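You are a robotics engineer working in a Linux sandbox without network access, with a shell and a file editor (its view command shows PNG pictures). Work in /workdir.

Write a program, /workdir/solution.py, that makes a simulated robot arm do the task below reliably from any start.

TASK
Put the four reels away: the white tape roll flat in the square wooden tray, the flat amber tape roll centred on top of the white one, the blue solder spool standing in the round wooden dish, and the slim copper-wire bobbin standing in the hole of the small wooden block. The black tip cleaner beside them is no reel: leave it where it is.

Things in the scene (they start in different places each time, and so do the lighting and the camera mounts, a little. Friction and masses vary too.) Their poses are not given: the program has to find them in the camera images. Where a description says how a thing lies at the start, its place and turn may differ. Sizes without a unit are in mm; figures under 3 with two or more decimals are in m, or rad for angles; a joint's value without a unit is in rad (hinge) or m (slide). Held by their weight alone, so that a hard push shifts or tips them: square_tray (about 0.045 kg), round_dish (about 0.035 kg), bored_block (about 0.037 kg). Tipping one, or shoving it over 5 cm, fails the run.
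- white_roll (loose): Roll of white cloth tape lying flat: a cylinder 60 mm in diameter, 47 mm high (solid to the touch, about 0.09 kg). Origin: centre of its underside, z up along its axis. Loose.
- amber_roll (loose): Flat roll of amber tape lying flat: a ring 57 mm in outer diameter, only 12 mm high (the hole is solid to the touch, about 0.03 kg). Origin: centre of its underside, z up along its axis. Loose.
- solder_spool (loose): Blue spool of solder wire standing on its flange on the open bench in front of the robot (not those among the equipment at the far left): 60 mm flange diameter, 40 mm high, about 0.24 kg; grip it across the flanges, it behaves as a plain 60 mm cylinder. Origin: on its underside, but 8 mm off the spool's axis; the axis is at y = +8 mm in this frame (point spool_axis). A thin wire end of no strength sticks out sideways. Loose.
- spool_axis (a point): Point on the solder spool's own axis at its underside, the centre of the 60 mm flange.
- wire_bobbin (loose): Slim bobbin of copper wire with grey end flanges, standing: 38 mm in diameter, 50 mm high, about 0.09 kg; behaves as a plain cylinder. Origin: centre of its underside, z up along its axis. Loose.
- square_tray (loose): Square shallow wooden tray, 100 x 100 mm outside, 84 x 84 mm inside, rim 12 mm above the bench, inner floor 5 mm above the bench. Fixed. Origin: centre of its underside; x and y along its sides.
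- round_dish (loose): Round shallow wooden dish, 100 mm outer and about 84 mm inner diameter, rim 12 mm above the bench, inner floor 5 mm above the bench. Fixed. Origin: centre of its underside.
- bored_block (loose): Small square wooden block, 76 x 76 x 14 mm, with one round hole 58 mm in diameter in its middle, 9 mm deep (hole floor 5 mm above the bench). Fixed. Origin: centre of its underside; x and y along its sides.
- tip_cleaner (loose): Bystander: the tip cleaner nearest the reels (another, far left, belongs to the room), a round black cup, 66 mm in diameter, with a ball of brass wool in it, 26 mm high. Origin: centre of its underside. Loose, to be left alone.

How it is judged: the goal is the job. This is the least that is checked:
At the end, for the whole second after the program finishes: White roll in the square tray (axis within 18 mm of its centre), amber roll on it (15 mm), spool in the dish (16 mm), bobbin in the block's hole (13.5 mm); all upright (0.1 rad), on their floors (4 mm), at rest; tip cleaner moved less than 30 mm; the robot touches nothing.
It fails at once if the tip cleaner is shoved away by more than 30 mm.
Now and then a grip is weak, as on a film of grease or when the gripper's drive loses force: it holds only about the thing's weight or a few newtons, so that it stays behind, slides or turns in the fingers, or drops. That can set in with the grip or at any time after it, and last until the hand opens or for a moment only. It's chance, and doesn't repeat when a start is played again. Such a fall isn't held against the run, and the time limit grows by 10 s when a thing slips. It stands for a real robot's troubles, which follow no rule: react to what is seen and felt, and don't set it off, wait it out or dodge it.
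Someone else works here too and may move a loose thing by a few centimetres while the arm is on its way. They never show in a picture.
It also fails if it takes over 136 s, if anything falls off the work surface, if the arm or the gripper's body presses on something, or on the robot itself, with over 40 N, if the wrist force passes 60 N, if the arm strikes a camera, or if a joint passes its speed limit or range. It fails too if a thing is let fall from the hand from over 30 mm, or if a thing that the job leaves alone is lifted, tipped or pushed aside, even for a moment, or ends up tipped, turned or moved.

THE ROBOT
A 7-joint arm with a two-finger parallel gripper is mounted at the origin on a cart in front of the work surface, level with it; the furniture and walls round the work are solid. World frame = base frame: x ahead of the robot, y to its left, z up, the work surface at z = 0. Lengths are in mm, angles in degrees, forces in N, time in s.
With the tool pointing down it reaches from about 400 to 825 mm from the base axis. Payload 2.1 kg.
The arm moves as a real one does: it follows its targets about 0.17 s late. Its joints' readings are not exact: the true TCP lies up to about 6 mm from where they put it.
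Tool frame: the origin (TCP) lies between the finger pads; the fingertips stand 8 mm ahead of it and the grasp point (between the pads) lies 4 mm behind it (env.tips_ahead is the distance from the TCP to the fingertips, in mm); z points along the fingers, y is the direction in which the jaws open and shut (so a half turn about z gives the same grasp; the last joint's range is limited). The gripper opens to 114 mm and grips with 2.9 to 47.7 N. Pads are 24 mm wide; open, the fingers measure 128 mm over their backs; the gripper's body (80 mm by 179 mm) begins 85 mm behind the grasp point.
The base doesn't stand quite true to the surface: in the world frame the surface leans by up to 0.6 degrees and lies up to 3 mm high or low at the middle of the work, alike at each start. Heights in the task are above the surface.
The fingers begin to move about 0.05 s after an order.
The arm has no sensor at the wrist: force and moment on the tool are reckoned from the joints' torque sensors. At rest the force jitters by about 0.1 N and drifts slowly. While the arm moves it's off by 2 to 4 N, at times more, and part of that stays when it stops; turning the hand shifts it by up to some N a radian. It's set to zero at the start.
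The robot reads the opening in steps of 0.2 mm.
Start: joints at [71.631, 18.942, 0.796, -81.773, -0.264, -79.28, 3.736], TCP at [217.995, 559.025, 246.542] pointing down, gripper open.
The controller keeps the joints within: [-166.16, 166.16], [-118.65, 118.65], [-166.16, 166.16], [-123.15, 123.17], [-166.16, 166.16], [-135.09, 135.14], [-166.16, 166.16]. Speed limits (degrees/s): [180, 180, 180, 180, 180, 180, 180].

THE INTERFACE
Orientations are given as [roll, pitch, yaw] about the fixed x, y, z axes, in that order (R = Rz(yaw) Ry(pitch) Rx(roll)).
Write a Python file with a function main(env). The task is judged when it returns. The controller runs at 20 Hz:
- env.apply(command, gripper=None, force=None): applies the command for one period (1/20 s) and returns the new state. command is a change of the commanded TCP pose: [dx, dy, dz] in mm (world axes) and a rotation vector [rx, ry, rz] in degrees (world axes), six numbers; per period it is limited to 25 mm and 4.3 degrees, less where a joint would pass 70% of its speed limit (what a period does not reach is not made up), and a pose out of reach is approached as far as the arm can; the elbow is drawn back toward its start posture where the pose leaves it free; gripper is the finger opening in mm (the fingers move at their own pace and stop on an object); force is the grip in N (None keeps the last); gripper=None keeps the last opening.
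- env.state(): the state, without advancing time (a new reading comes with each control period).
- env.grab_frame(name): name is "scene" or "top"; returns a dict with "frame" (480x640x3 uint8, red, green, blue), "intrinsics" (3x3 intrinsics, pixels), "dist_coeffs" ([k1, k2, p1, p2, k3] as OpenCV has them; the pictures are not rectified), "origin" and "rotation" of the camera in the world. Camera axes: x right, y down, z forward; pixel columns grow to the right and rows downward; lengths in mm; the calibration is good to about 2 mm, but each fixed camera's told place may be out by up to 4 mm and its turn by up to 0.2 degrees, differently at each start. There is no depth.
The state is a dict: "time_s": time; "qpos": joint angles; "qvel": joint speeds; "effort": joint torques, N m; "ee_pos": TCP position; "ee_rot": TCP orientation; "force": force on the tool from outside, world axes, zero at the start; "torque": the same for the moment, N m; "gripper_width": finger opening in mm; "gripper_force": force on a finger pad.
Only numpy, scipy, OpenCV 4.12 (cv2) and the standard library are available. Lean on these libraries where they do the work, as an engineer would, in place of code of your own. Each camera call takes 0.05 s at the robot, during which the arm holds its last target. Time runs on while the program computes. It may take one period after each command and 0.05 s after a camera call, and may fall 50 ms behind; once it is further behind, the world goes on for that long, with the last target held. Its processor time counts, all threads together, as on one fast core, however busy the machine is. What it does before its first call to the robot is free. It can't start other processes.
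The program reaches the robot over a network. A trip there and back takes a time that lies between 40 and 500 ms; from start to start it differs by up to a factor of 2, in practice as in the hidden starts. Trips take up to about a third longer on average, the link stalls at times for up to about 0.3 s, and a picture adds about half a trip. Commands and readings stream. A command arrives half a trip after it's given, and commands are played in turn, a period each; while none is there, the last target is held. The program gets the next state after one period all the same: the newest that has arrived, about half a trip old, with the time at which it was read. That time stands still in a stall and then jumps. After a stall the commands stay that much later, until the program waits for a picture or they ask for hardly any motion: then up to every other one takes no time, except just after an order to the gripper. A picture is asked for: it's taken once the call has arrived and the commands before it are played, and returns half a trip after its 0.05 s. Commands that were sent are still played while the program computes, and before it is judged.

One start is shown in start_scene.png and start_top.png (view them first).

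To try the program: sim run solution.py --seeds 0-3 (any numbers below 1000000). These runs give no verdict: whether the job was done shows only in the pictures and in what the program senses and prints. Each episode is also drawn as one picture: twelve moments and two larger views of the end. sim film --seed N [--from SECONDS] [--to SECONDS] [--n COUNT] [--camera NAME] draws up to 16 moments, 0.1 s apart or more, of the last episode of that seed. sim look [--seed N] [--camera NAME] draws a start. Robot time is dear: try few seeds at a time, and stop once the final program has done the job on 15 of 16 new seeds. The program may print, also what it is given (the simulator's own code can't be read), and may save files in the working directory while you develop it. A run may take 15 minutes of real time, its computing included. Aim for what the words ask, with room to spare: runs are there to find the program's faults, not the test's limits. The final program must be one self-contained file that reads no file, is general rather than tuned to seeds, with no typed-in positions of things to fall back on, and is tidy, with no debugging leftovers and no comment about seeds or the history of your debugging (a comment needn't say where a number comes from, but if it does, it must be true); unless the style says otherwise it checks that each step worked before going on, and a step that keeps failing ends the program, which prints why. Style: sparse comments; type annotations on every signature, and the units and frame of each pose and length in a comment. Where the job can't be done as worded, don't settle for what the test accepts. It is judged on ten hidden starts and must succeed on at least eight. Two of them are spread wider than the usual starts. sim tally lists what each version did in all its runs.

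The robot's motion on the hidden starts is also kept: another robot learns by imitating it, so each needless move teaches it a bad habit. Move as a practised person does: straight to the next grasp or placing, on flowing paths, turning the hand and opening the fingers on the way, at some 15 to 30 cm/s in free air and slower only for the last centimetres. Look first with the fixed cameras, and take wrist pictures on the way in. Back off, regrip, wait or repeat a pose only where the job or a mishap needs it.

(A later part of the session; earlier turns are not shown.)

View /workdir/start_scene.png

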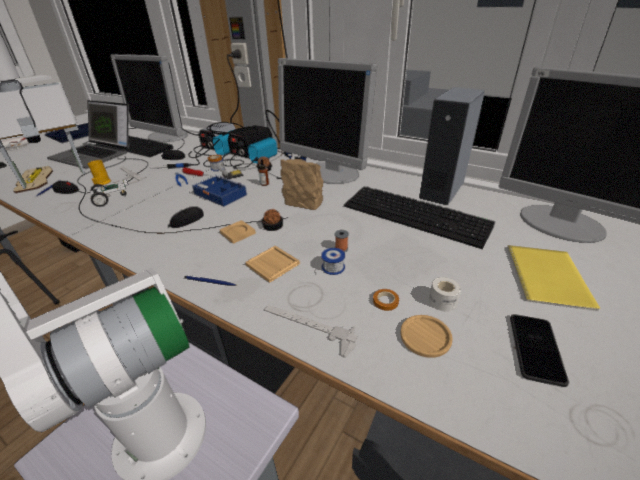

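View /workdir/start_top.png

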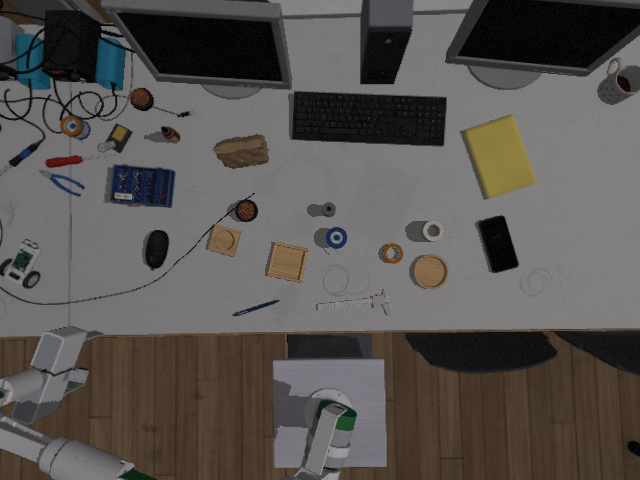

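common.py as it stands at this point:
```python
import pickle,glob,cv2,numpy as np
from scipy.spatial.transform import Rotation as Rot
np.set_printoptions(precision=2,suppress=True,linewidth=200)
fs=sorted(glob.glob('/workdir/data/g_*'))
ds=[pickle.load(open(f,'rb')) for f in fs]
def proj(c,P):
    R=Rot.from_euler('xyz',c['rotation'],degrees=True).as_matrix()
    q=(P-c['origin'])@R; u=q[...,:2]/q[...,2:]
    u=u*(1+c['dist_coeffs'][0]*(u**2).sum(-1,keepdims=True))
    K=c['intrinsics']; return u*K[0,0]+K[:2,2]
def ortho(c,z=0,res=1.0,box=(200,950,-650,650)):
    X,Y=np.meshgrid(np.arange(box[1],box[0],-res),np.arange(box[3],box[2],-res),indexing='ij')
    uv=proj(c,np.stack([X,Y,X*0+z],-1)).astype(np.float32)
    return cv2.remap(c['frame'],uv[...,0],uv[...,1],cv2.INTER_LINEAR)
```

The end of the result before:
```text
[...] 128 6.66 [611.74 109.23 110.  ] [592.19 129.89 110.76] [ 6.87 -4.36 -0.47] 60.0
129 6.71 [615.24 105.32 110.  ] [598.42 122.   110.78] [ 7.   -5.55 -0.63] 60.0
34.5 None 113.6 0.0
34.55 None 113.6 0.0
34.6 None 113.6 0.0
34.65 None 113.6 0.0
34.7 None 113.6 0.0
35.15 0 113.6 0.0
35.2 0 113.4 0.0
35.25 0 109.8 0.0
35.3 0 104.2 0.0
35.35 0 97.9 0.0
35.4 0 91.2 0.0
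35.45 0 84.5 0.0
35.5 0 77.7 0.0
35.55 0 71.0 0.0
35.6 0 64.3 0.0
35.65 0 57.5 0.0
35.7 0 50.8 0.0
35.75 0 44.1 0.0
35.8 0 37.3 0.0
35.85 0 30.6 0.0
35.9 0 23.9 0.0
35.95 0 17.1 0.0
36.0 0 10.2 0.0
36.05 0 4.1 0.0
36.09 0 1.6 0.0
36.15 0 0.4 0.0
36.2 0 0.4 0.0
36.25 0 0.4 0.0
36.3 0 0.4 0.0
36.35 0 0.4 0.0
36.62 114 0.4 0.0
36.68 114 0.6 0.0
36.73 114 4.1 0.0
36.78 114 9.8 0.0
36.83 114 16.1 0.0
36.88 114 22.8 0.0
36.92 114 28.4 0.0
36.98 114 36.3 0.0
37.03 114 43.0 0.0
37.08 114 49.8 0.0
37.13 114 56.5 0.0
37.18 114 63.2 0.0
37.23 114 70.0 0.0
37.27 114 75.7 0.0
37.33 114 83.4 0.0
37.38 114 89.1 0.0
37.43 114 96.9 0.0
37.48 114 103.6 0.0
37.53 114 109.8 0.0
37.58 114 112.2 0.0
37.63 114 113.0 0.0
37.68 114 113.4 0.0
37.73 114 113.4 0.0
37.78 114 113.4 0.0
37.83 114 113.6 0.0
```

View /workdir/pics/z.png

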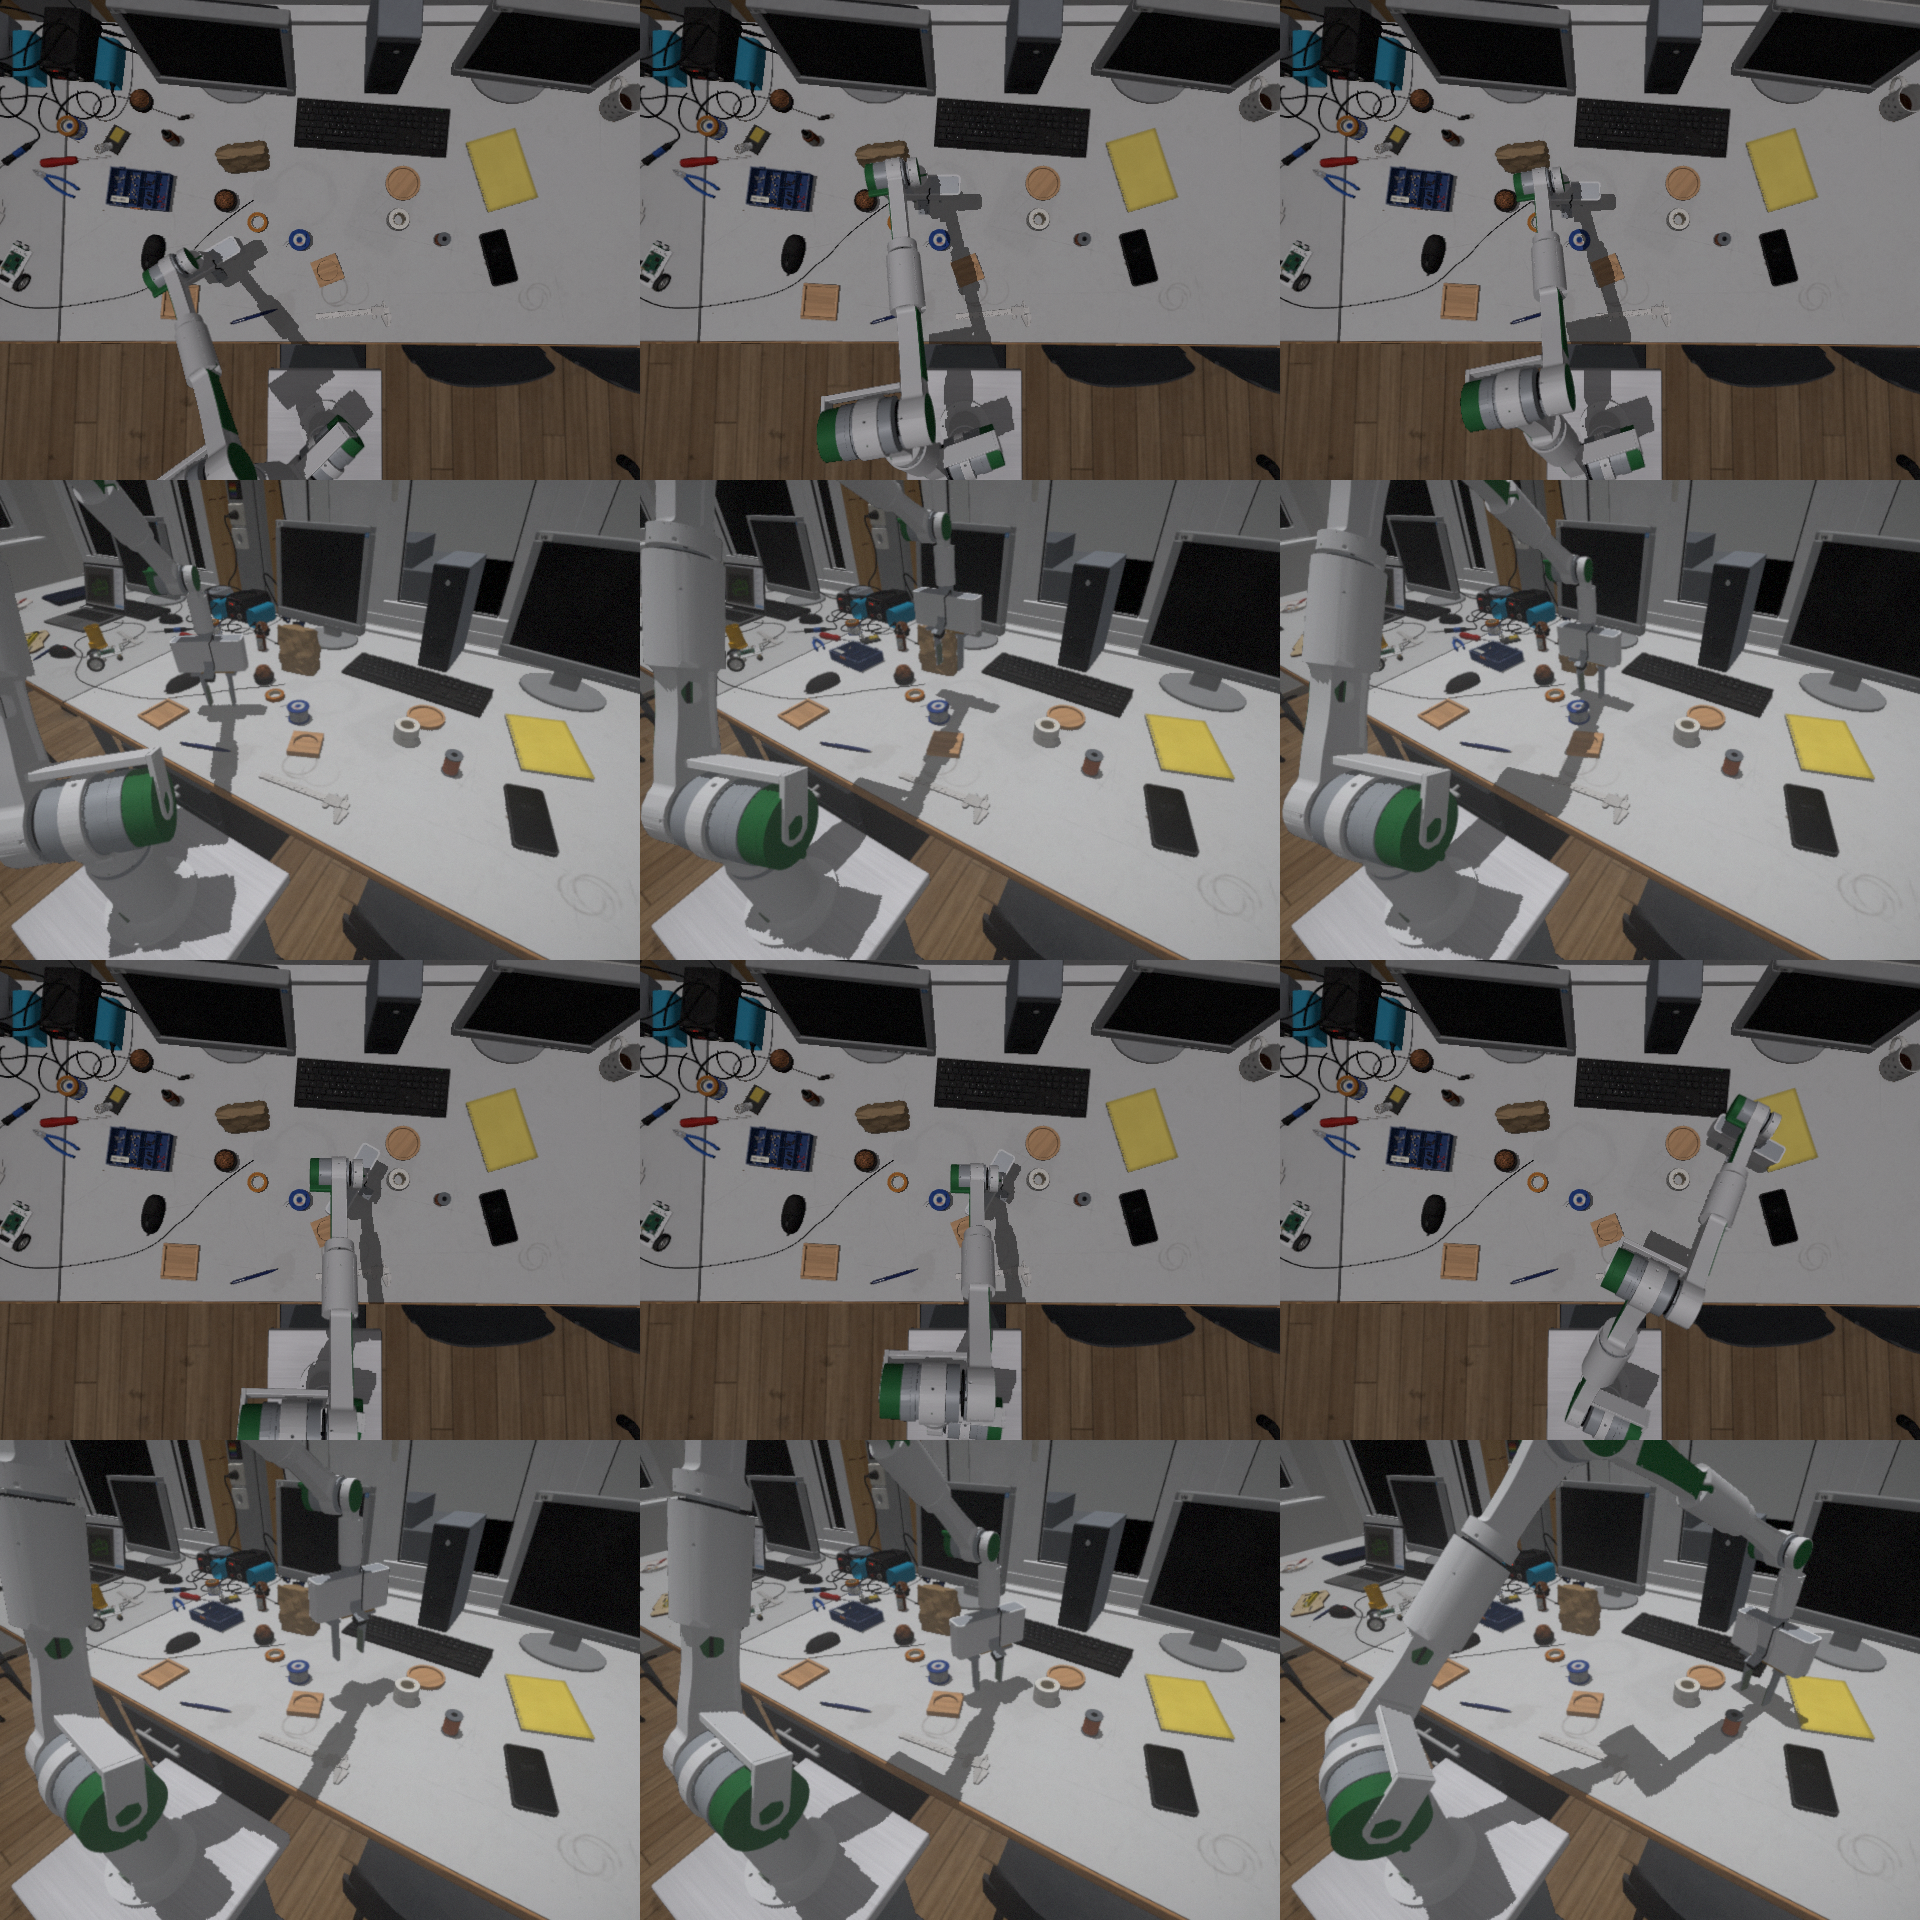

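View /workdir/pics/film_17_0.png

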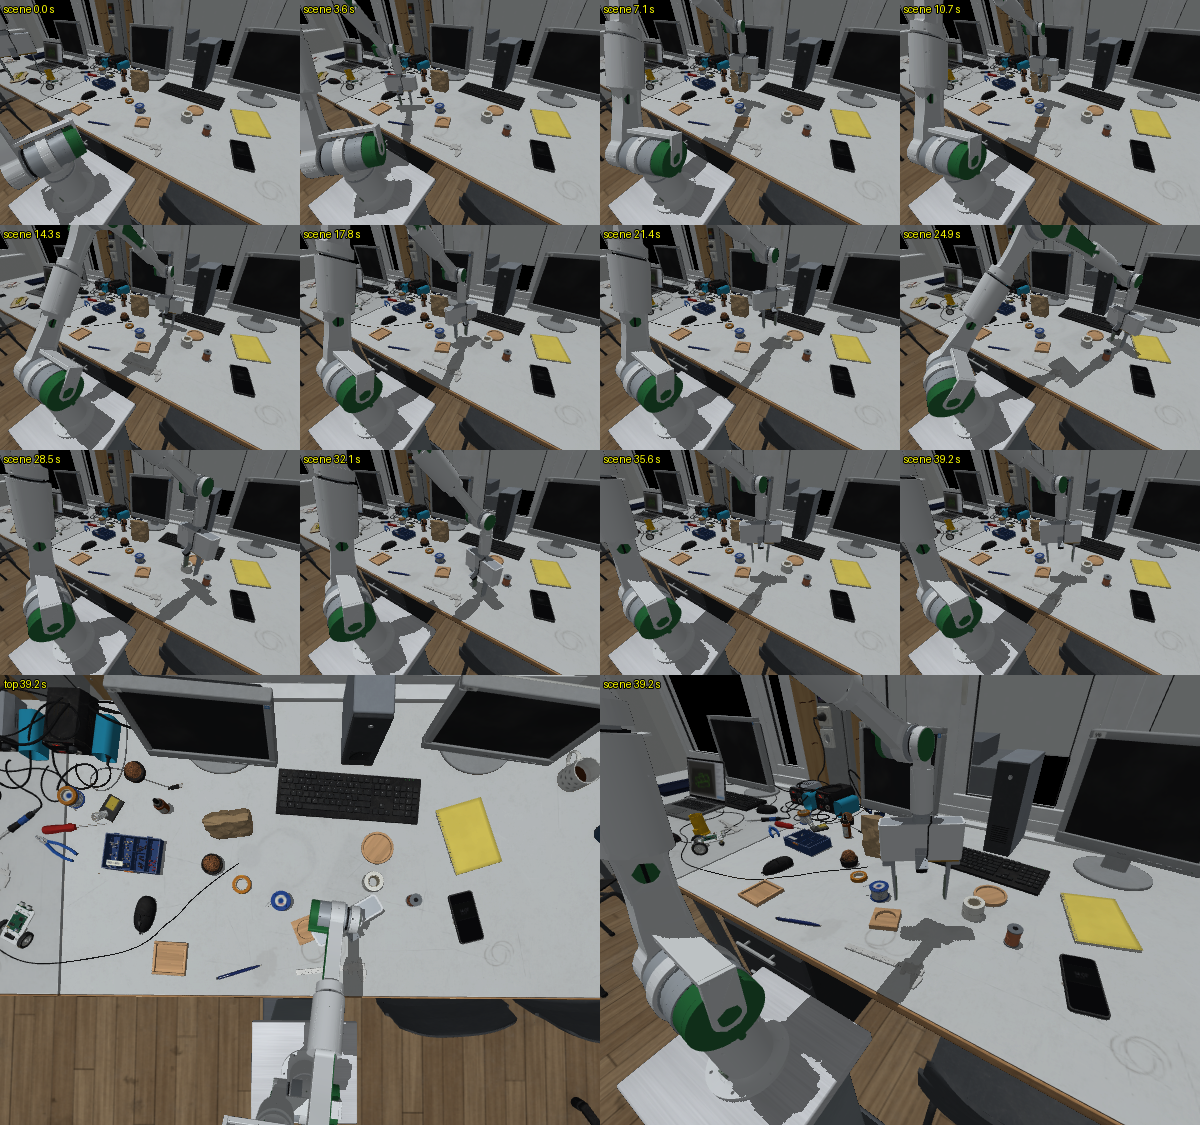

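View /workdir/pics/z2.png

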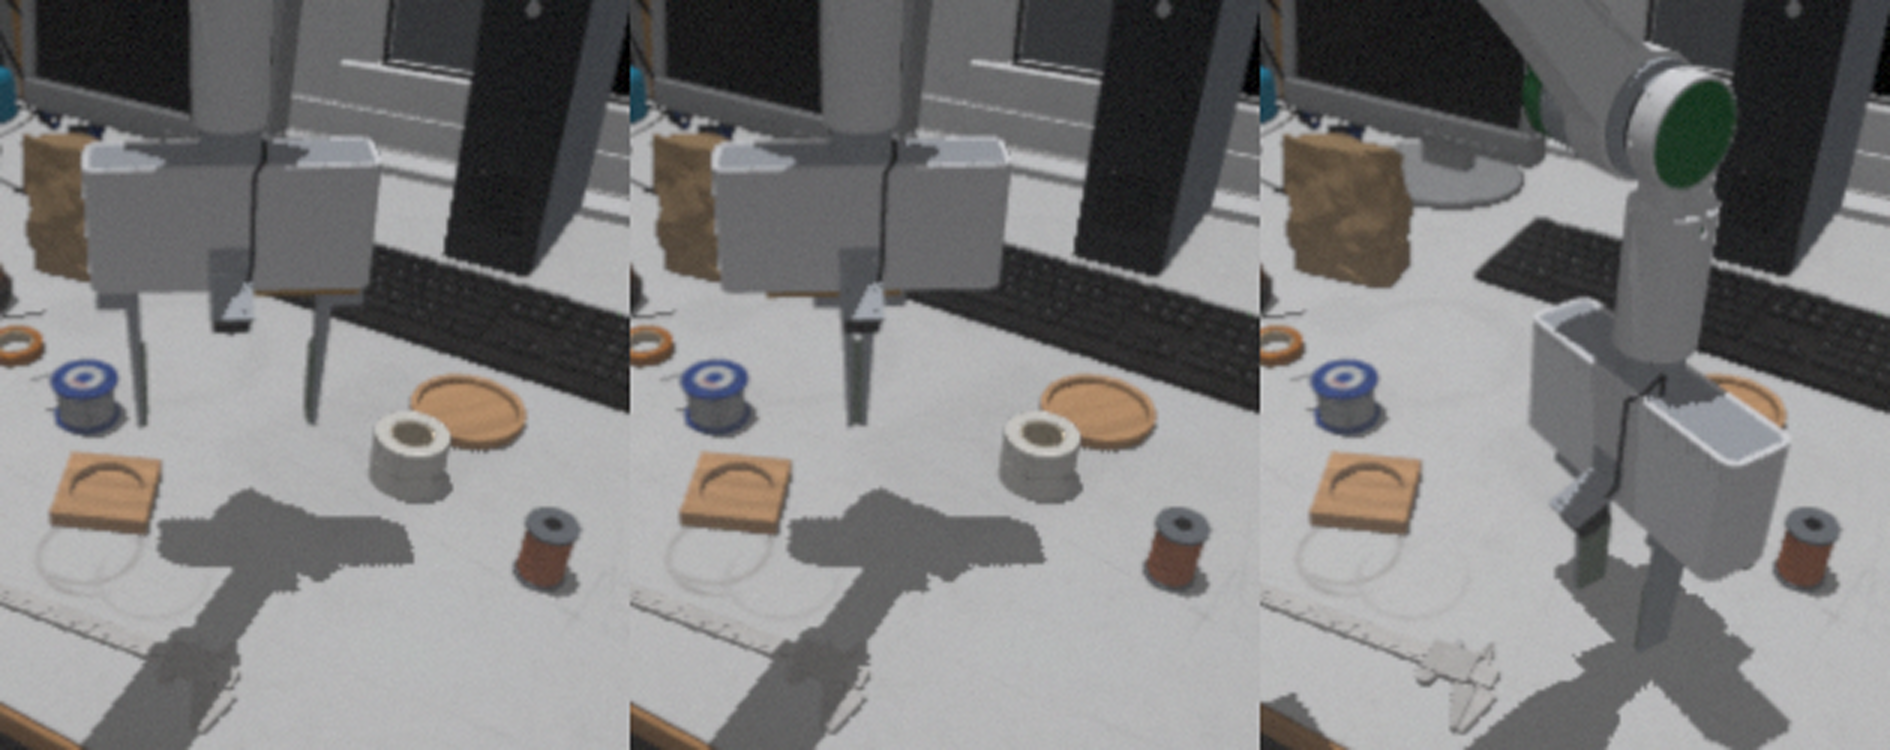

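```bash
cd /workdir; cat > fk.py <<'E'
from common import *
from scipy.optimize import least_squares
log,pics=pickle.load(open('data/probe.pkl','rb'))
L=log[::4]
Q=np.radians([s['qpos'] for s in L]);P=np.array([s['ee_pos'] for s in L]);R=Rot.from_euler('xyz',[s['ee_rot'] for s in L],degrees=True)
def fk(x,Q,sg):
    r=Rot.identity(len(Q));p=np.zeros((len(Q),3))
    for j in range(7):
        r=r*Rot.from_rotvec(np.outer(Q[:,j]*sg[j],[0,0,1] if j%2==0 else [0,1,0]))
        if j in(0,2,4,6): p=p+r.apply([0,0,x[j//2]])
        if j==2: p=p+r.apply([x[4],x[5],0])
        if j==4: p=p+r.apply([x[6],x[7],0])
    return p,r*Rot.from_rotvec(x[8:11])
import itertools
best=[]
for sg in itertools.product([1,-1],repeat=6):
    sg=(1,)+sg
    _,r=fk(np.zeros(11),Q,sg); d=r.inv()*R; best.append(((d*d[0].inv()).magnitude().mean(),sg,d[0].as_rotvec()))
best.sort(key=lambda b:b[0]);print(best[:3])
for _,sg,rv in best[:2]:
    f=lambda x:np.r_[(fk(x,Q,sg)[0]-P).ravel(),300*(fk(x,Q,sg)[1]*R.inv()).as_rotvec().ravel()]
    o=least_squares(f,np.r_[300,400,400,300,0,0,0,0,rv]);print(sg,o.x,np.std(o.fun))
    if np.std(o.fun)<.5: X,SG=o.x,sg
q0=np.array([71.631, 18.942, 0.796, -81.773, -0.264, -79.28, 3.736]);off=np.mean([d['s']['qpos'] for d in ds],0)-q0
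print(off, fk(X,np.radians([q0]),SG)[0])
rows=[]
for s in log:
    if s['force'][2]>5.5 and s['ee_pos'][2]<14:
        if rows and np.linalg.norm(rows[-1][:2]-s['ee_pos'][:2])<20: continue
        p,r=fk(X,np.radians([s['qpos']-off]),SG);p2,_=fk(X,np.radians([s['qpos']]),SG)
        print(s['ee_pos'],(p-p2)[0],r.as_euler('xyz',degrees=True),s['qpos']); rows.append(np.r_[s['ee_pos'],(p-p2)[0]])
r=np.array(rows);A=np.c_[np.ones(len(r)),r[:,0]-550,r[:,1]]
np.set_printoptions(precision=4)
for n,b in (('read',r[:,2]-8),('true',r[:,2]+r[:,5]-8),('dx',r[:,3]),('dy',r[:,4]),('dz',r[:,5])):
    c=np.linalg.lstsq(A,b,rcond=None)[0];print(n,c,A@c-b)
E
python3 fk.py; python3 - <<'E'
from common import *
T=[]
for d in ds[:3]:
  T.append(np.hstack([ortho(d[c],45,.6,(400,720,-380,120)) for c in('top','scene')]))
cv2.imwrite('pics/z.png',np.vstack(T)[...,::-1])
E
```

View /workdir/pics/z.png

```text
[(np.float64(4.4095407409459895e-16), (1, 1, 1, -1, 1, -1, 1), array([-0.  ,  0.  ,  3.14])), (np.float64(0.025490740862446966), (1, -1, 1, 1, 1, 1, 1), array([-0.01,  0.02,  3.14])), (np.float64(0.06761485599557242), (1, 1, 1, -1, -1, -1, 1), array([-0.  , -0.  ,  3.14]))]
(1, 1, 1, -1, 1, -1, 1) [551.05 476.1  451.88 670.15  -3.26  -1.38   0.26 -34.09   0.     0.     3.14] 1.9800291122662226
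(1, -1, 1, 1, 1, 1, 1) [ 240.72 -474.24 -428.55  -16.67   15.95 -152.02   17.17  112.99    0.01   -0.02    3.14] 44.190267791379235
Traceback (most recent call last):
  File "/workdir/fk.py", line 25, in <module>
    print(off, fk(X,np.radians([q0]),SG)[0])
                  ^
NameError: name 'X' is not defined
```

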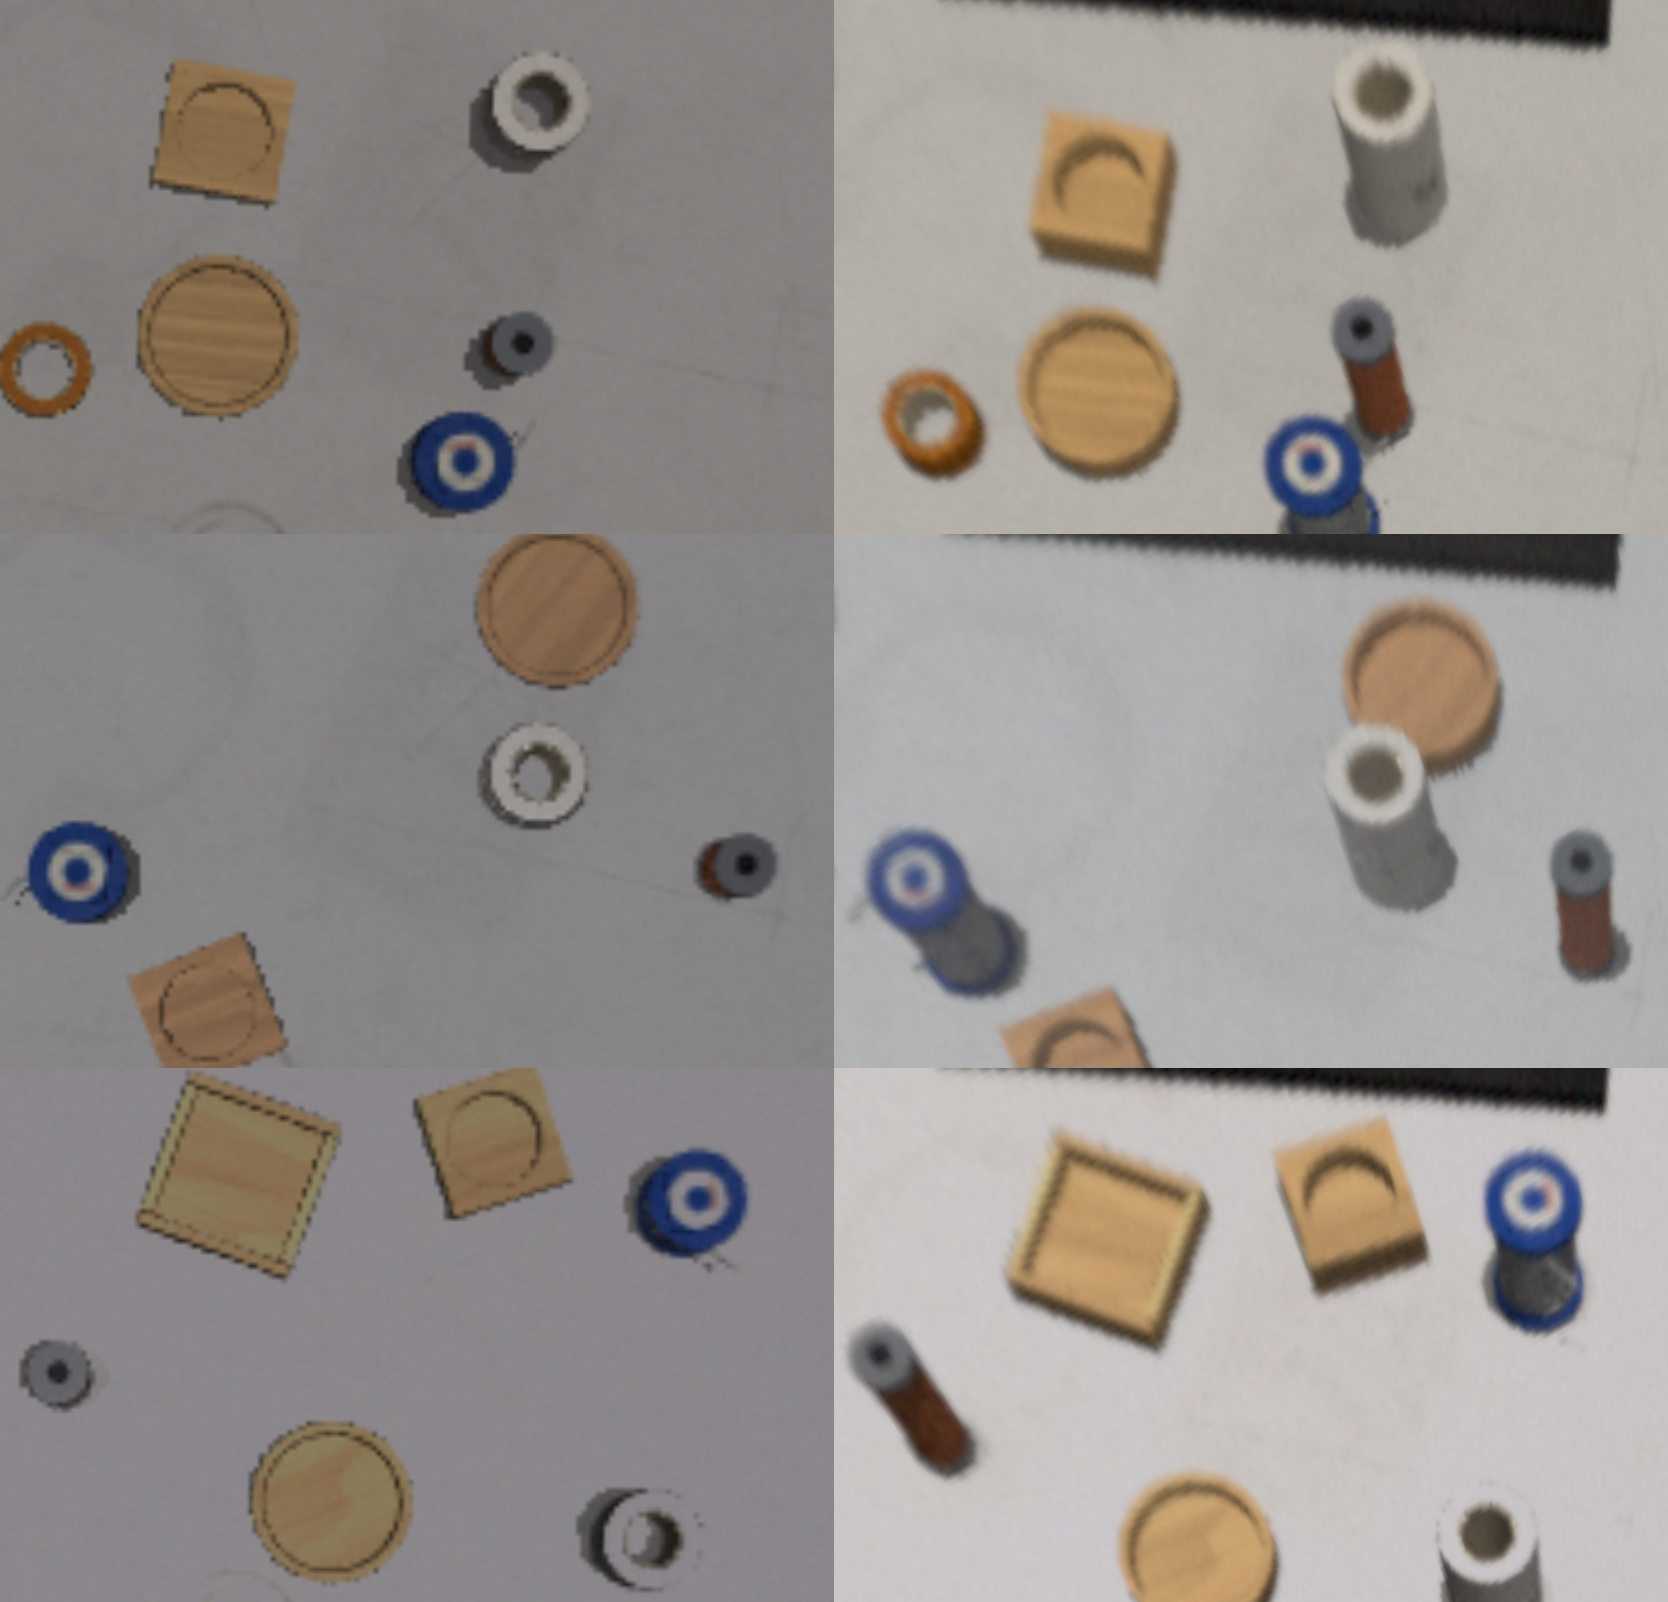

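```bash
cd /workdir; python3 - <<'E'
s=open('fk.py').read()
s=s.replace("""        if j in(0,2,4,6): p=p+r.apply([0,0,x[j//2]])
        if j==2: p=p+r.apply([x[4],x[5],0])
        if j==4: p=p+r.apply([x[6],x[7],0])
    return p,r*Rot.from_rotvec(x[8:11])""","""        p=p+r.apply(x[3*j:3*j+3])
    return p,r*Rot.from_rotvec(x[21:24])""").replace("zeros(11)","zeros(24)").replace("np.r_[300,400,400,300,0,0,0,0,rv]","np.r_[np.zeros(21),rv]").replace(".ravel()]",".ravel(),1e-3*x]").replace("best[:2]","best[:1]")
open('fk.py','w').write(s)
E
python3 fk.py
```

```text
[(np.float64(4.4095407409459895e-16), (1, 1, 1, -1, 1, -1, 1), array([-0.  ,  0.  ,  3.14])), (np.float64(0.025490740862446966), (1, -1, 1, 1, 1, 1, 1), array([-0.01,  0.02,  3.14])), (np.float64(0.06761485599557242), (1, 1, 1, -1, -1, -1, 1), array([-0.  , -0.  ,  3.14]))]
(1, 1, 1, -1, 1, -1, 1) [  0.    33.22 213.46  -0.    33.22 237.51   0.   -33.66 237.51   0.   -33.66 225.76   0.   -18.03 225.76   0.   -18.03 165.99   0.    -0.   165.99   0.     0.     3.14] 0.017130591657329806
[-0.07  0.    0.19 -0.01  0.26  0.19  0.02] [[218.   559.02 246.54]]
[452.13 288.01  12.06] [ 0.38 -2.6   0.39] [[179.4    0.38  30.15]] [  41.86   26.05   -6.55 -105.76    3.44  -48.64    3.62]
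[622.16  97.97  12.31] [-0.66 -2.73  0.43] [[179.34   0.31   0.08]] [ 14.94  34.4   -3.49 -91.4    2.08 -54.52  10.84]
[702.05 -32.06  12.13] [-1.17 -2.66  0.4 ] [[179.33   0.4    0.03]] [ -0.19  40.96   1.18 -79.29  -1.27 -59.98   1.37]
[541.9  -62.08  10.35] [-1.32 -2.32  0.3 ] [[179.76   0.53  59.94]] [  -3.16   25.46    0.86 -106.15   -0.91  -48.24  -61.62]
[ 652.17 -352.11   10.04] [-2.21 -1.87  0.46] [[179.3    0.33 -29.94]] [-25.11  45.56  -0.45 -71.38   0.02 -63.25   4.58]
[ 401.96 -232.19    8.59] [-2.03 -1.4   0.3 ] [[179.43   0.37 -29.93]] [ -21.2    19.15   -4.68 -116.72    1.76  -44.43    3.14]
read [3.0943 0.0082 0.0058] [-0.1065 -0.0609  0.0271  0.3169 -0.1348 -0.0418]
true [3.4718 0.0086 0.0058] [-0.143  -0.079   0.0587  0.3882 -0.1893 -0.0356]
dx [-0.9692  0.0001  0.0041] [-0.1681  0.0974  0.0796  0.0914 -0.1986  0.0983]
dy [-2.3286 -0.0028 -0.002 ] [-0.0384 -0.0032 -0.0332  0.1421 -0.0291 -0.0382]
dz [0.3775 0.0004 0.    ] [-0.0365 -0.0182  0.0316  0.0713 -0.0545  0.0062]
```

```bash
cd /workdir; cat > vis.py <<'E'
"""Put four reels away in their wooden holders.

Lengths are in mm, angles in degrees and forces in N. Positions are in the world (base) frame;
a "height" is measured from the bench surface and a "yaw" turns about the world z axis.
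"""
from __future__ import annotations

import itertools
from dataclasses import dataclass
from typing import Any, Callable, NamedTuple

import cv2
import numpy as np
from scipy.spatial.transform import Rotation

cv2.setNumThreads(1)

# Cell calibration.
BENCH_Z = np.array([0.0086, 0.0058, -1.3])  # world z of the bench = BENCH_Z @ [x, y, 1], mm
TCP_ERROR = np.array([-1.0, -2.3, 0.4])  # true TCP minus reported TCP, mm, world

PIXEL = 2.0  # mm per pixel of a rectified picture
WORK_CENTRE = np.array([540.0, 0.0])  # mm, world
WORK_HALF = np.array([270.0, 540.0])  # mm, world x and y
REACH = (360.0, 825.0)  # mm from the base axis
SEEN = 0.4  # least match score that counts as a sighting


class Edge(NamedTuple):
    """A closed outline across which a colour channel steps."""

    channel: str  # "light" or "warm" (red over blue)
    weight: float  # positive where the inside is higher
    radius: float  # mm; half the side for a square
    depth: float = 0.0  # mm that the outlined solid extends below the thing's top


@dataclass(eq=False)
class Thing:
    name: str
    radius: float  # mm; half the side for a square
    tall: float  # mm
    edges: tuple[Edge, ...]
    square: bool = False
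    floor: float = 0.0  # mm above its underside at which it bears a reel
    grip: float = 0.0  # mm above its underside for the fingertips
    xy: np.ndarray | None = None  # its axis, mm, world
    base: float = 0.0  # height of its underside, mm

    @property
    def top(self) -> float:
        """Height of the top face, mm."""
        return self.base + self.tall

    @property
    def extent(self) -> float:
        """Radius of the circle round its footprint, mm."""
        return self.radius * (2**0.5 if self.square else 1.0)


class Match(NamedTuple):
    score: float  # 1 for a full, sharp outline
    xy: np.ndarray  # mm, world


def make_things() -> dict[str, Thing]:
    things = [
        Thing("white roll", 30, 47, (Edge("light", 0.3, 30), Edge("light", -0.5, 17), Edge("warm", 0.2, 17)),
              floor=47, grip=16),
        Thing("amber roll", 28.5, 12, (Edge("warm", 0.6, 28.5, 12), Edge("warm", -0.4, 19)), grip=2),
        Thing("spool", 30, 40, (Edge("warm", -0.55, 30), Edge("warm", 0.45, 16)), grip=14),
        Thing("bobbin", 19, 50, (Edge("light", -0.4, 19), Edge("light", -0.4, 6.5), Edge("warm", -0.2, 19)), grip=18),
        Thing("tray", 50, 12, (Edge("warm", 1, 50, 12),), square=True, floor=5),
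        Thing("dish", 50, 12, (Edge("warm", 1, 50, 12),), floor=5),
        Thing("block", 38, 14, (Edge("warm", 1, 38, 14),), square=True, floor=5),
        Thing("tip cleaner", 33, 26, (Edge("light", -0.6, 33, 26), Edge("warm", 0.4, 24))),
    ]
    return {thing.name: thing for thing in things}


def bench_z(xy: np.ndarray) -> float:
    """World z (mm) of the bench at xy (mm, world)."""
    return float(BENCH_Z[:2] @ xy + BENCH_Z[2])


class View:
    """One picture from a fixed camera, searched in planes parallel to the bench."""

    def __init__(self, shot: dict[str, Any]) -> None:
        self.shot = shot
        self.origin = np.asarray(shot["origin"], float)  # mm, world
        self.axes = Rotation.from_euler("xyz", shot["rotation"], degrees=True).as_matrix()

    def rectify(self, corner: np.ndarray, shape: np.ndarray, height: float) -> dict[str, np.ndarray]:
        """Log colour channels on a grid at `height` (mm); rows run along x from `corner` (mm, world)."""
        grid = np.column_stack([[0, PIXEL, PIXEL * BENCH_Z[1]], [PIXEL, 0, PIXEL * BENCH_Z[0]],
                                np.r_[corner, bench_z(corner) + height] - self.origin])
        maps = cv2.initUndistortRectifyMap(
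            np.asarray(self.shot["intrinsics"], float), np.asarray(self.shot["dist_coeffs"], float),
            np.linalg.inv(self.axes.T @ grid), np.eye(3), (int(shape[1]), int(shape[0])), cv2.CV_32FC1)
        rgb = cv2.remap(self.shot["frame"], *maps, cv2.INTER_LINEAR, borderMode=cv2.BORDER_REPLICATE)
        red, green, blue = cv2.split(cv2.GaussianBlur(rgb.astype(np.float32), (0, 0), 0.7) + 15)
        return {"light": np.log((red + green + blue) / 3), "warm": np.log(red / blue)}

    def scores(self, thing: Thing, centre: np.ndarray, half: np.ndarray, top: float) -> np.ndarray:
        """Match score for each axis position within `half` of `centre` (mm, world), top at height `top`.

        The score is the flux of the normalised image gradient through the thing's outlines,
        which shadows and partial occlusion lower but hardly shift.
        """
        eye = self.origin[2] - bench_z(centre) - top
        slant = (self.origin[:2] - centre) / eye
        depth = max(edge.depth for edge in thing.edges)
        pad = int((thing.extent + depth * np.abs(slant).max()) / PIXEL) + 3
        cells = np.round(half / PIXEL).astype(int) + pad
        channels = self.rectify(centre - cells * PIXEL, 2 * cells + 1, top)
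        flux = {name: edge_flux(channels[name]) for name in {edge.channel for edge in thing.edges}}
        best = None
        for turn in np.arange(0, 90, 5) if thing.square else [0]:
            kernels = dict.fromkeys(flux, 0.0)
            for edge in thing.edges:
                if thing.square:
                    angles, radius = np.radians(turn + np.arange(45, 360, 90)), edge.radius * 2**0.5
                else:
                    angles, radius = np.radians(np.arange(0, 360, 10)), edge.radius
                rim = radius * np.column_stack([np.cos(angles), np.sin(angles)])
                foot = (rim + slant * edge.depth) * eye / (eye + edge.depth)
                kernels[edge.channel] += edge.weight * outline_kernel(np.vstack([rim, foot]), pad)
            score = sum(cv2.matchTemplate(flux[name], kernels[name], cv2.TM_CCORR) for name in flux)
            best = score if best is None else np.maximum(best, score)
        return best

    def find(self, thing: Thing, centre: np.ndarray, span: float, top: float | None = None) -> Match:
        """Best match within `span` (mm) of `centre` (mm, world); `top` (mm) overrides the top's height."""
        scores = self.scores(thing, centre, np.full(2, span), thing.top if top is None else top)
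        return peaks(scores, centre, 1)[0]


def edge_flux(channel: np.ndarray) -> np.ndarray:
    """Convergence of the channel's gradient, softly normalised to unit length."""
    gx, gy = (cv2.Sobel(channel, cv2.CV_32F, d, 1 - d, scale=1 / 8) for d in (1, 0))
    size = cv2.magnitude(gx, gy)
    size = np.sqrt(size * size + 0.04**2)
    return -(cv2.Sobel(gx / size, cv2.CV_32F, 1, 0, ksize=1, scale=0.5)
             + cv2.Sobel(gy / size, cv2.CV_32F, 0, 1, ksize=1, scale=0.5))


def outline_kernel(points: np.ndarray, pad: int) -> np.ndarray:
    """Filled hull of `points` (mm, world axes, about the kernel's centre) over its perimeter in pixels."""
    fine, side = 4, 2 * pad + 1
    hull = cv2.convexHull((points[:, ::-1] / PIXEL + pad).astype(np.float32))
    mask = np.zeros((side * fine, side * fine), np.uint8)
    cv2.fillConvexPoly(mask, np.round(((hull + 0.5) * fine - 0.5) * 16).astype(np.int32), 255, shift=4)
    filled = cv2.resize(mask, (side, side), interpolation=cv2.INTER_AREA).astype(np.float32)
    return filled / (255 * cv2.arcLength(hull, True))


def peaks(scores: np.ndarray, centre: np.ndarray, count: int) -> list[Match]:
    """The highest separate peaks of a score grid centred on `centre` (mm, world)."""
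    scores, found = np.pad(scores, 1, mode="edge"), []
    for _ in range(count):
        row, col = np.add(np.unravel_index(scores[1:-1, 1:-1].argmax(), np.subtract(scores.shape, 2)), 1)
        cell = np.array([row, col], float)
        for axis, (a, b, c) in enumerate((scores[row - 1:row + 2, col], scores[row, col - 1:col + 2])):
            cell[axis] += 0.5 * (c - a) / max(2 * b - a - c, 1e-6)
        found.append(Match(float(scores[row, col]), centre + PIXEL * (cell - np.subtract(scores.shape, 1) / 2)))
        cv2.circle(scores, (int(col), int(row)), 12, -1.0, -1)
    return found
E
cat > t1.py <<'E'
from common import *
from vis import *
import time
T=make_things(); D={n:[] for n in T}
for i,d in enumerate(ds):
    a,b=View(d['top']),View(d['scene']); t0=time.process_time(); line=''
    for n,t in T.items():
        c=[]
        for m in peaks(a.scores(t,WORK_CENTRE,WORK_HALF,t.top),WORK_CENTRE,3):
            m=a.find(t,m.xy,10); s=b.find(t,m.xy,16); c.append((m.score+s.score,m,s))
        c.sort(key=lambda x:-x[0]); _,m,s=c[0]
        line+='%s %.2f %.2f (%.2f %.2f)| '%(n[:3],m.score,s.score,c[1][1].score,c[1][2].score); D[n].append(np.r_[s.xy-m.xy,m.xy])
    print(i,line,round(time.process_time()-t0,2))
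A=np.array([D[n] for n in T]);
print(np.median(A[:7,:,:2],0).T)
r=A[...,:2]-np.median(A[:7,:,:2],0)
for n,x in zip(T,r): print(n,x.mean(0),x.std(0),np.abs(x).max(0))
E
python3 t1.py
```

```text
0 whi 0.74 0.77 (0.45 0.36)| amb 0.99 0.96 (0.41 0.25)| spo 0.98 0.96 (0.44 0.41)| bob 0.67 0.70 (0.58 0.54)| tra 0.92 0.85 (0.49 0.47)| dis 0.95 0.84 (0.58 0.62)| blo 0.95 0.90 (0.57 0.43)| tip 0.93 0.73 (0.56 0.45)|  0.39
1 whi 0.71 0.82 (0.46 0.31)| amb 0.99 0.88 (0.41 0.18)| spo 0.98 0.90 (0.46 0.19)| bob 0.67 0.68 (0.55 0.32)| tra 0.91 0.81 (0.48 0.48)| dis 0.90 0.68 (0.58 0.63)| blo 0.93 0.87 (0.49 0.47)| tip 0.94 0.70 (0.55 0.35)|  0.4
2 whi 0.59 0.74 (0.49 0.38)| amb 0.98 0.92 (0.37 0.21)| spo 0.97 0.96 (0.39 0.32)| bob 0.61 0.63 (0.57 0.37)| tra 0.90 0.76 (0.49 0.47)| dis 0.94 0.81 (0.55 0.61)| blo 0.90 0.85 (0.54 0.56)| tip 0.94 0.74 (0.55 0.38)|  0.35
3 whi 0.74 0.76 (0.49 0.35)| amb 0.99 0.96 (0.37 0.33)| spo 0.97 0.97 (0.36 0.30)| bob 0.61 0.60 (0.55 0.47)| tra 0.92 0.82 (0.49 0.48)| dis 0.95 0.83 (0.56 0.61)| blo 0.92 0.85 (0.59 0.44)| tip 0.94 0.74 (0.56 0.49)|  0.32
4 whi 0.79 0.74 (0.49 0.36)| amb 0.99 0.98 (0.42 0.24)| spo 0.95 0.95 (0.36 0.26)| bob 0.65 0.40 (0.50 0.40)| tra 0.93 0.86 (0.49 0.50)| dis 0.96 0.87 (0.55 0.63)| blo 0.94 0.90 (0.60 0.47)| tip 0.88 0.64 (0.52 0.43)|  0.33
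5 whi 0.51 0.68 (0.48 0.32)| amb 0.99 0.88 (0.39 0.12)| spo 0.98 0.94 (0.40 0.23)| bob 0.69 0.30 (0.55 0.37)| tra 0.91 0.86 (0.49 0.48)| dis 0.89 0.78 (0.58 0.60)| blo 0.91 0.88 (0.49 0.56)| tip 0.94 0.73 (0.47 0.47)|  0.32
6 whi 0.47 0.70 (0.42 0.38)| amb 0.98 0.91 (0.27 0.20)| spo 0.95 0.94 (0.40 0.24)| bob 0.65 0.67 (0.55 0.42)| tra 0.83 0.84 (0.49 0.48)| dis 0.91 0.84 (0.50 0.63)| blo 0.87 0.90 (0.46 0.51)| tip 0.90 0.74 (0.55 0.42)|  0.34
7 whi 0.65 0.76 (0.47 0.32)| amb 0.99 0.93 (0.51 0.20)| spo 0.98 0.94 (0.37 0.23)| bob 0.83 0.64 (0.56 0.45)| tra 0.90 0.79 (0.50 0.46)| dis 0.94 0.77 (0.56 0.70)| blo 0.93 0.90 (0.60 0.34)| tip 0.93 0.71 (0.55 0.45)|  0.39
8 whi 0.60 0.70 (0.47 0.30)| amb 0.99 0.92 (0.31 0.25)| spo 0.98 0.93 (0.42 0.17)| bob 0.59 0.68 (0.56 0.37)| tra 0.89 0.79 (0.49 0.47)| dis 0.91 0.84 (0.49 0.60)| blo 0.93 0.89 (0.59 0.35)| tip 0.93 0.73 (0.52 0.45)|  0.34
9 whi 0.55 0.76 (0.45 0.39)| amb 0.98 0.91 (0.37 0.30)| spo 0.98 0.94 (0.40 0.26)| bob 0.55 0.64 (0.53 0.26)| tra 0.91 0.89 (0.49 0.48)| dis 0.92 0.88 (0.57 0.69)| blo 0.92 0.87 (0.54 0.43)| tip 0.92 0.76 (0.55 0.36)|  0.32
10 whi 0.69 0.69 (0.46 0.30)| amb 0.98 0.92 (0.27 0.07)| spo 0.97 0.94 (0.34 0.14)| bob 0.61 0.64 (0.55 0.30)| tra 0.92 0.87 (0.50 0.48)| dis 0.92 0.86 (0.51 0.59)| blo 0.92 0.86 (0.48 0.48)| tip 0.88 0.69 (0.55 0.50)|  0.35
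11 whi 0.70 0.79 (0.45 0.41)| amb 0.99 0.96 (0.41 0.26)| spo 0.97 0.95 (0.37 0.31)| bob 0.86 0.69 (0.54 0.48)| tra 0.90 0.85 (0.49 0.48)| dis 0.93 0.88 (0.55 0.61)| blo 0.94 0.94 (0.58 0.42)| tip 0.91 0.77 (0.55 0.32)|  0.38
12 whi 0.61 0.80 (0.51 0.28)| amb 0.99 0.95 (0.40 0.12)| spo 0.97 0.87 (0.42 0.42)| bob 0.79 0.56 (0.56 0.29)| tra 0.93 0.73 (0.49 0.48)| dis 0.92 0.67 (0.56 0.56)| blo 0.92 0.87 (0.60 0.39)| tip 0.93 0.64 (0.52 0.33)|  0.34
13 whi 0.75 0.73 (0.45 0.37)| amb 0.99 0.95 (0.29 0.30)| spo 0.96 0.94 (0.36 0.26)| bob 0.56 0.67 (0.55 0.48)| tra 0.94 0.87 (0.49 0.49)| dis 0.95 0.87 (0.53 0.62)| blo 0.93 0.89 (0.49 0.50)| tip 0.90 0.75 (0.56 0.40)|  0.34
14 whi 0.75 0.74 (0.44 0.34)| amb 0.99 0.93 (0.45 0.08)| spo 0.96 0.92 (0.49 0.21)| bob 0.65 0.63 (0.58 0.30)| tra 0.91 0.83 (0.47 0.50)| dis 0.92 0.76 (0.54 0.56)| blo 0.91 0.81 (0.49 0.48)| tip 0.96 0.69 (0.55 0.35)|  0.32
15 whi 0.60 0.70 (0.41 0.43)| amb 0.98 0.93 (0.32 0.28)| spo 0.96 0.96 (0.34 0.38)| bob 0.63 0.67 (0.53 0.40)| tra 0.90 0.79 (0.49 0.48)| dis 0.88 0.76 (0.49 0.62)| blo 0.91 0.84 (0.54 0.53)| tip 0.90 0.73 (0.54 0.54)|  0.32
[[ 1.95 -3.54  1.98 -1.5  -6.76  1.5   1.39 -5.91  3.99 -6.19  2.03 -0.62 -1.06 -3.33  0.76  0.87]
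 [-6.72 -1.4   0.23  3.83  1.47 -1.62  3.36 -1.86  0.93  0.53  0.41 -1.01 -4.55  0.61 -1.71 -5.26]]
white roll [-1.66 -1.  ] [1.34 1.15] [6.01 2.98]
amber roll [-0.65  0.14] [0.85 0.78] [2.83 2.12]
spool [-0.53  0.06] [0.99 0.71] [3.31 1.78]
bobbin [-0.85 -1.38] [0.89 0.96] [2.48 3.26]
tray [0.58 0.43] [0.59 1.2 ] [2.07 4.2 ]
dish [1.16 0.87] [1.2  0.92] [3.33 3.15]
block [0.95 1.07] [0.57 0.79] [2.2  2.79]
tip cleaner [1.99 2.11] [3.56 3.3 ] [ 9.2  10.04]
```

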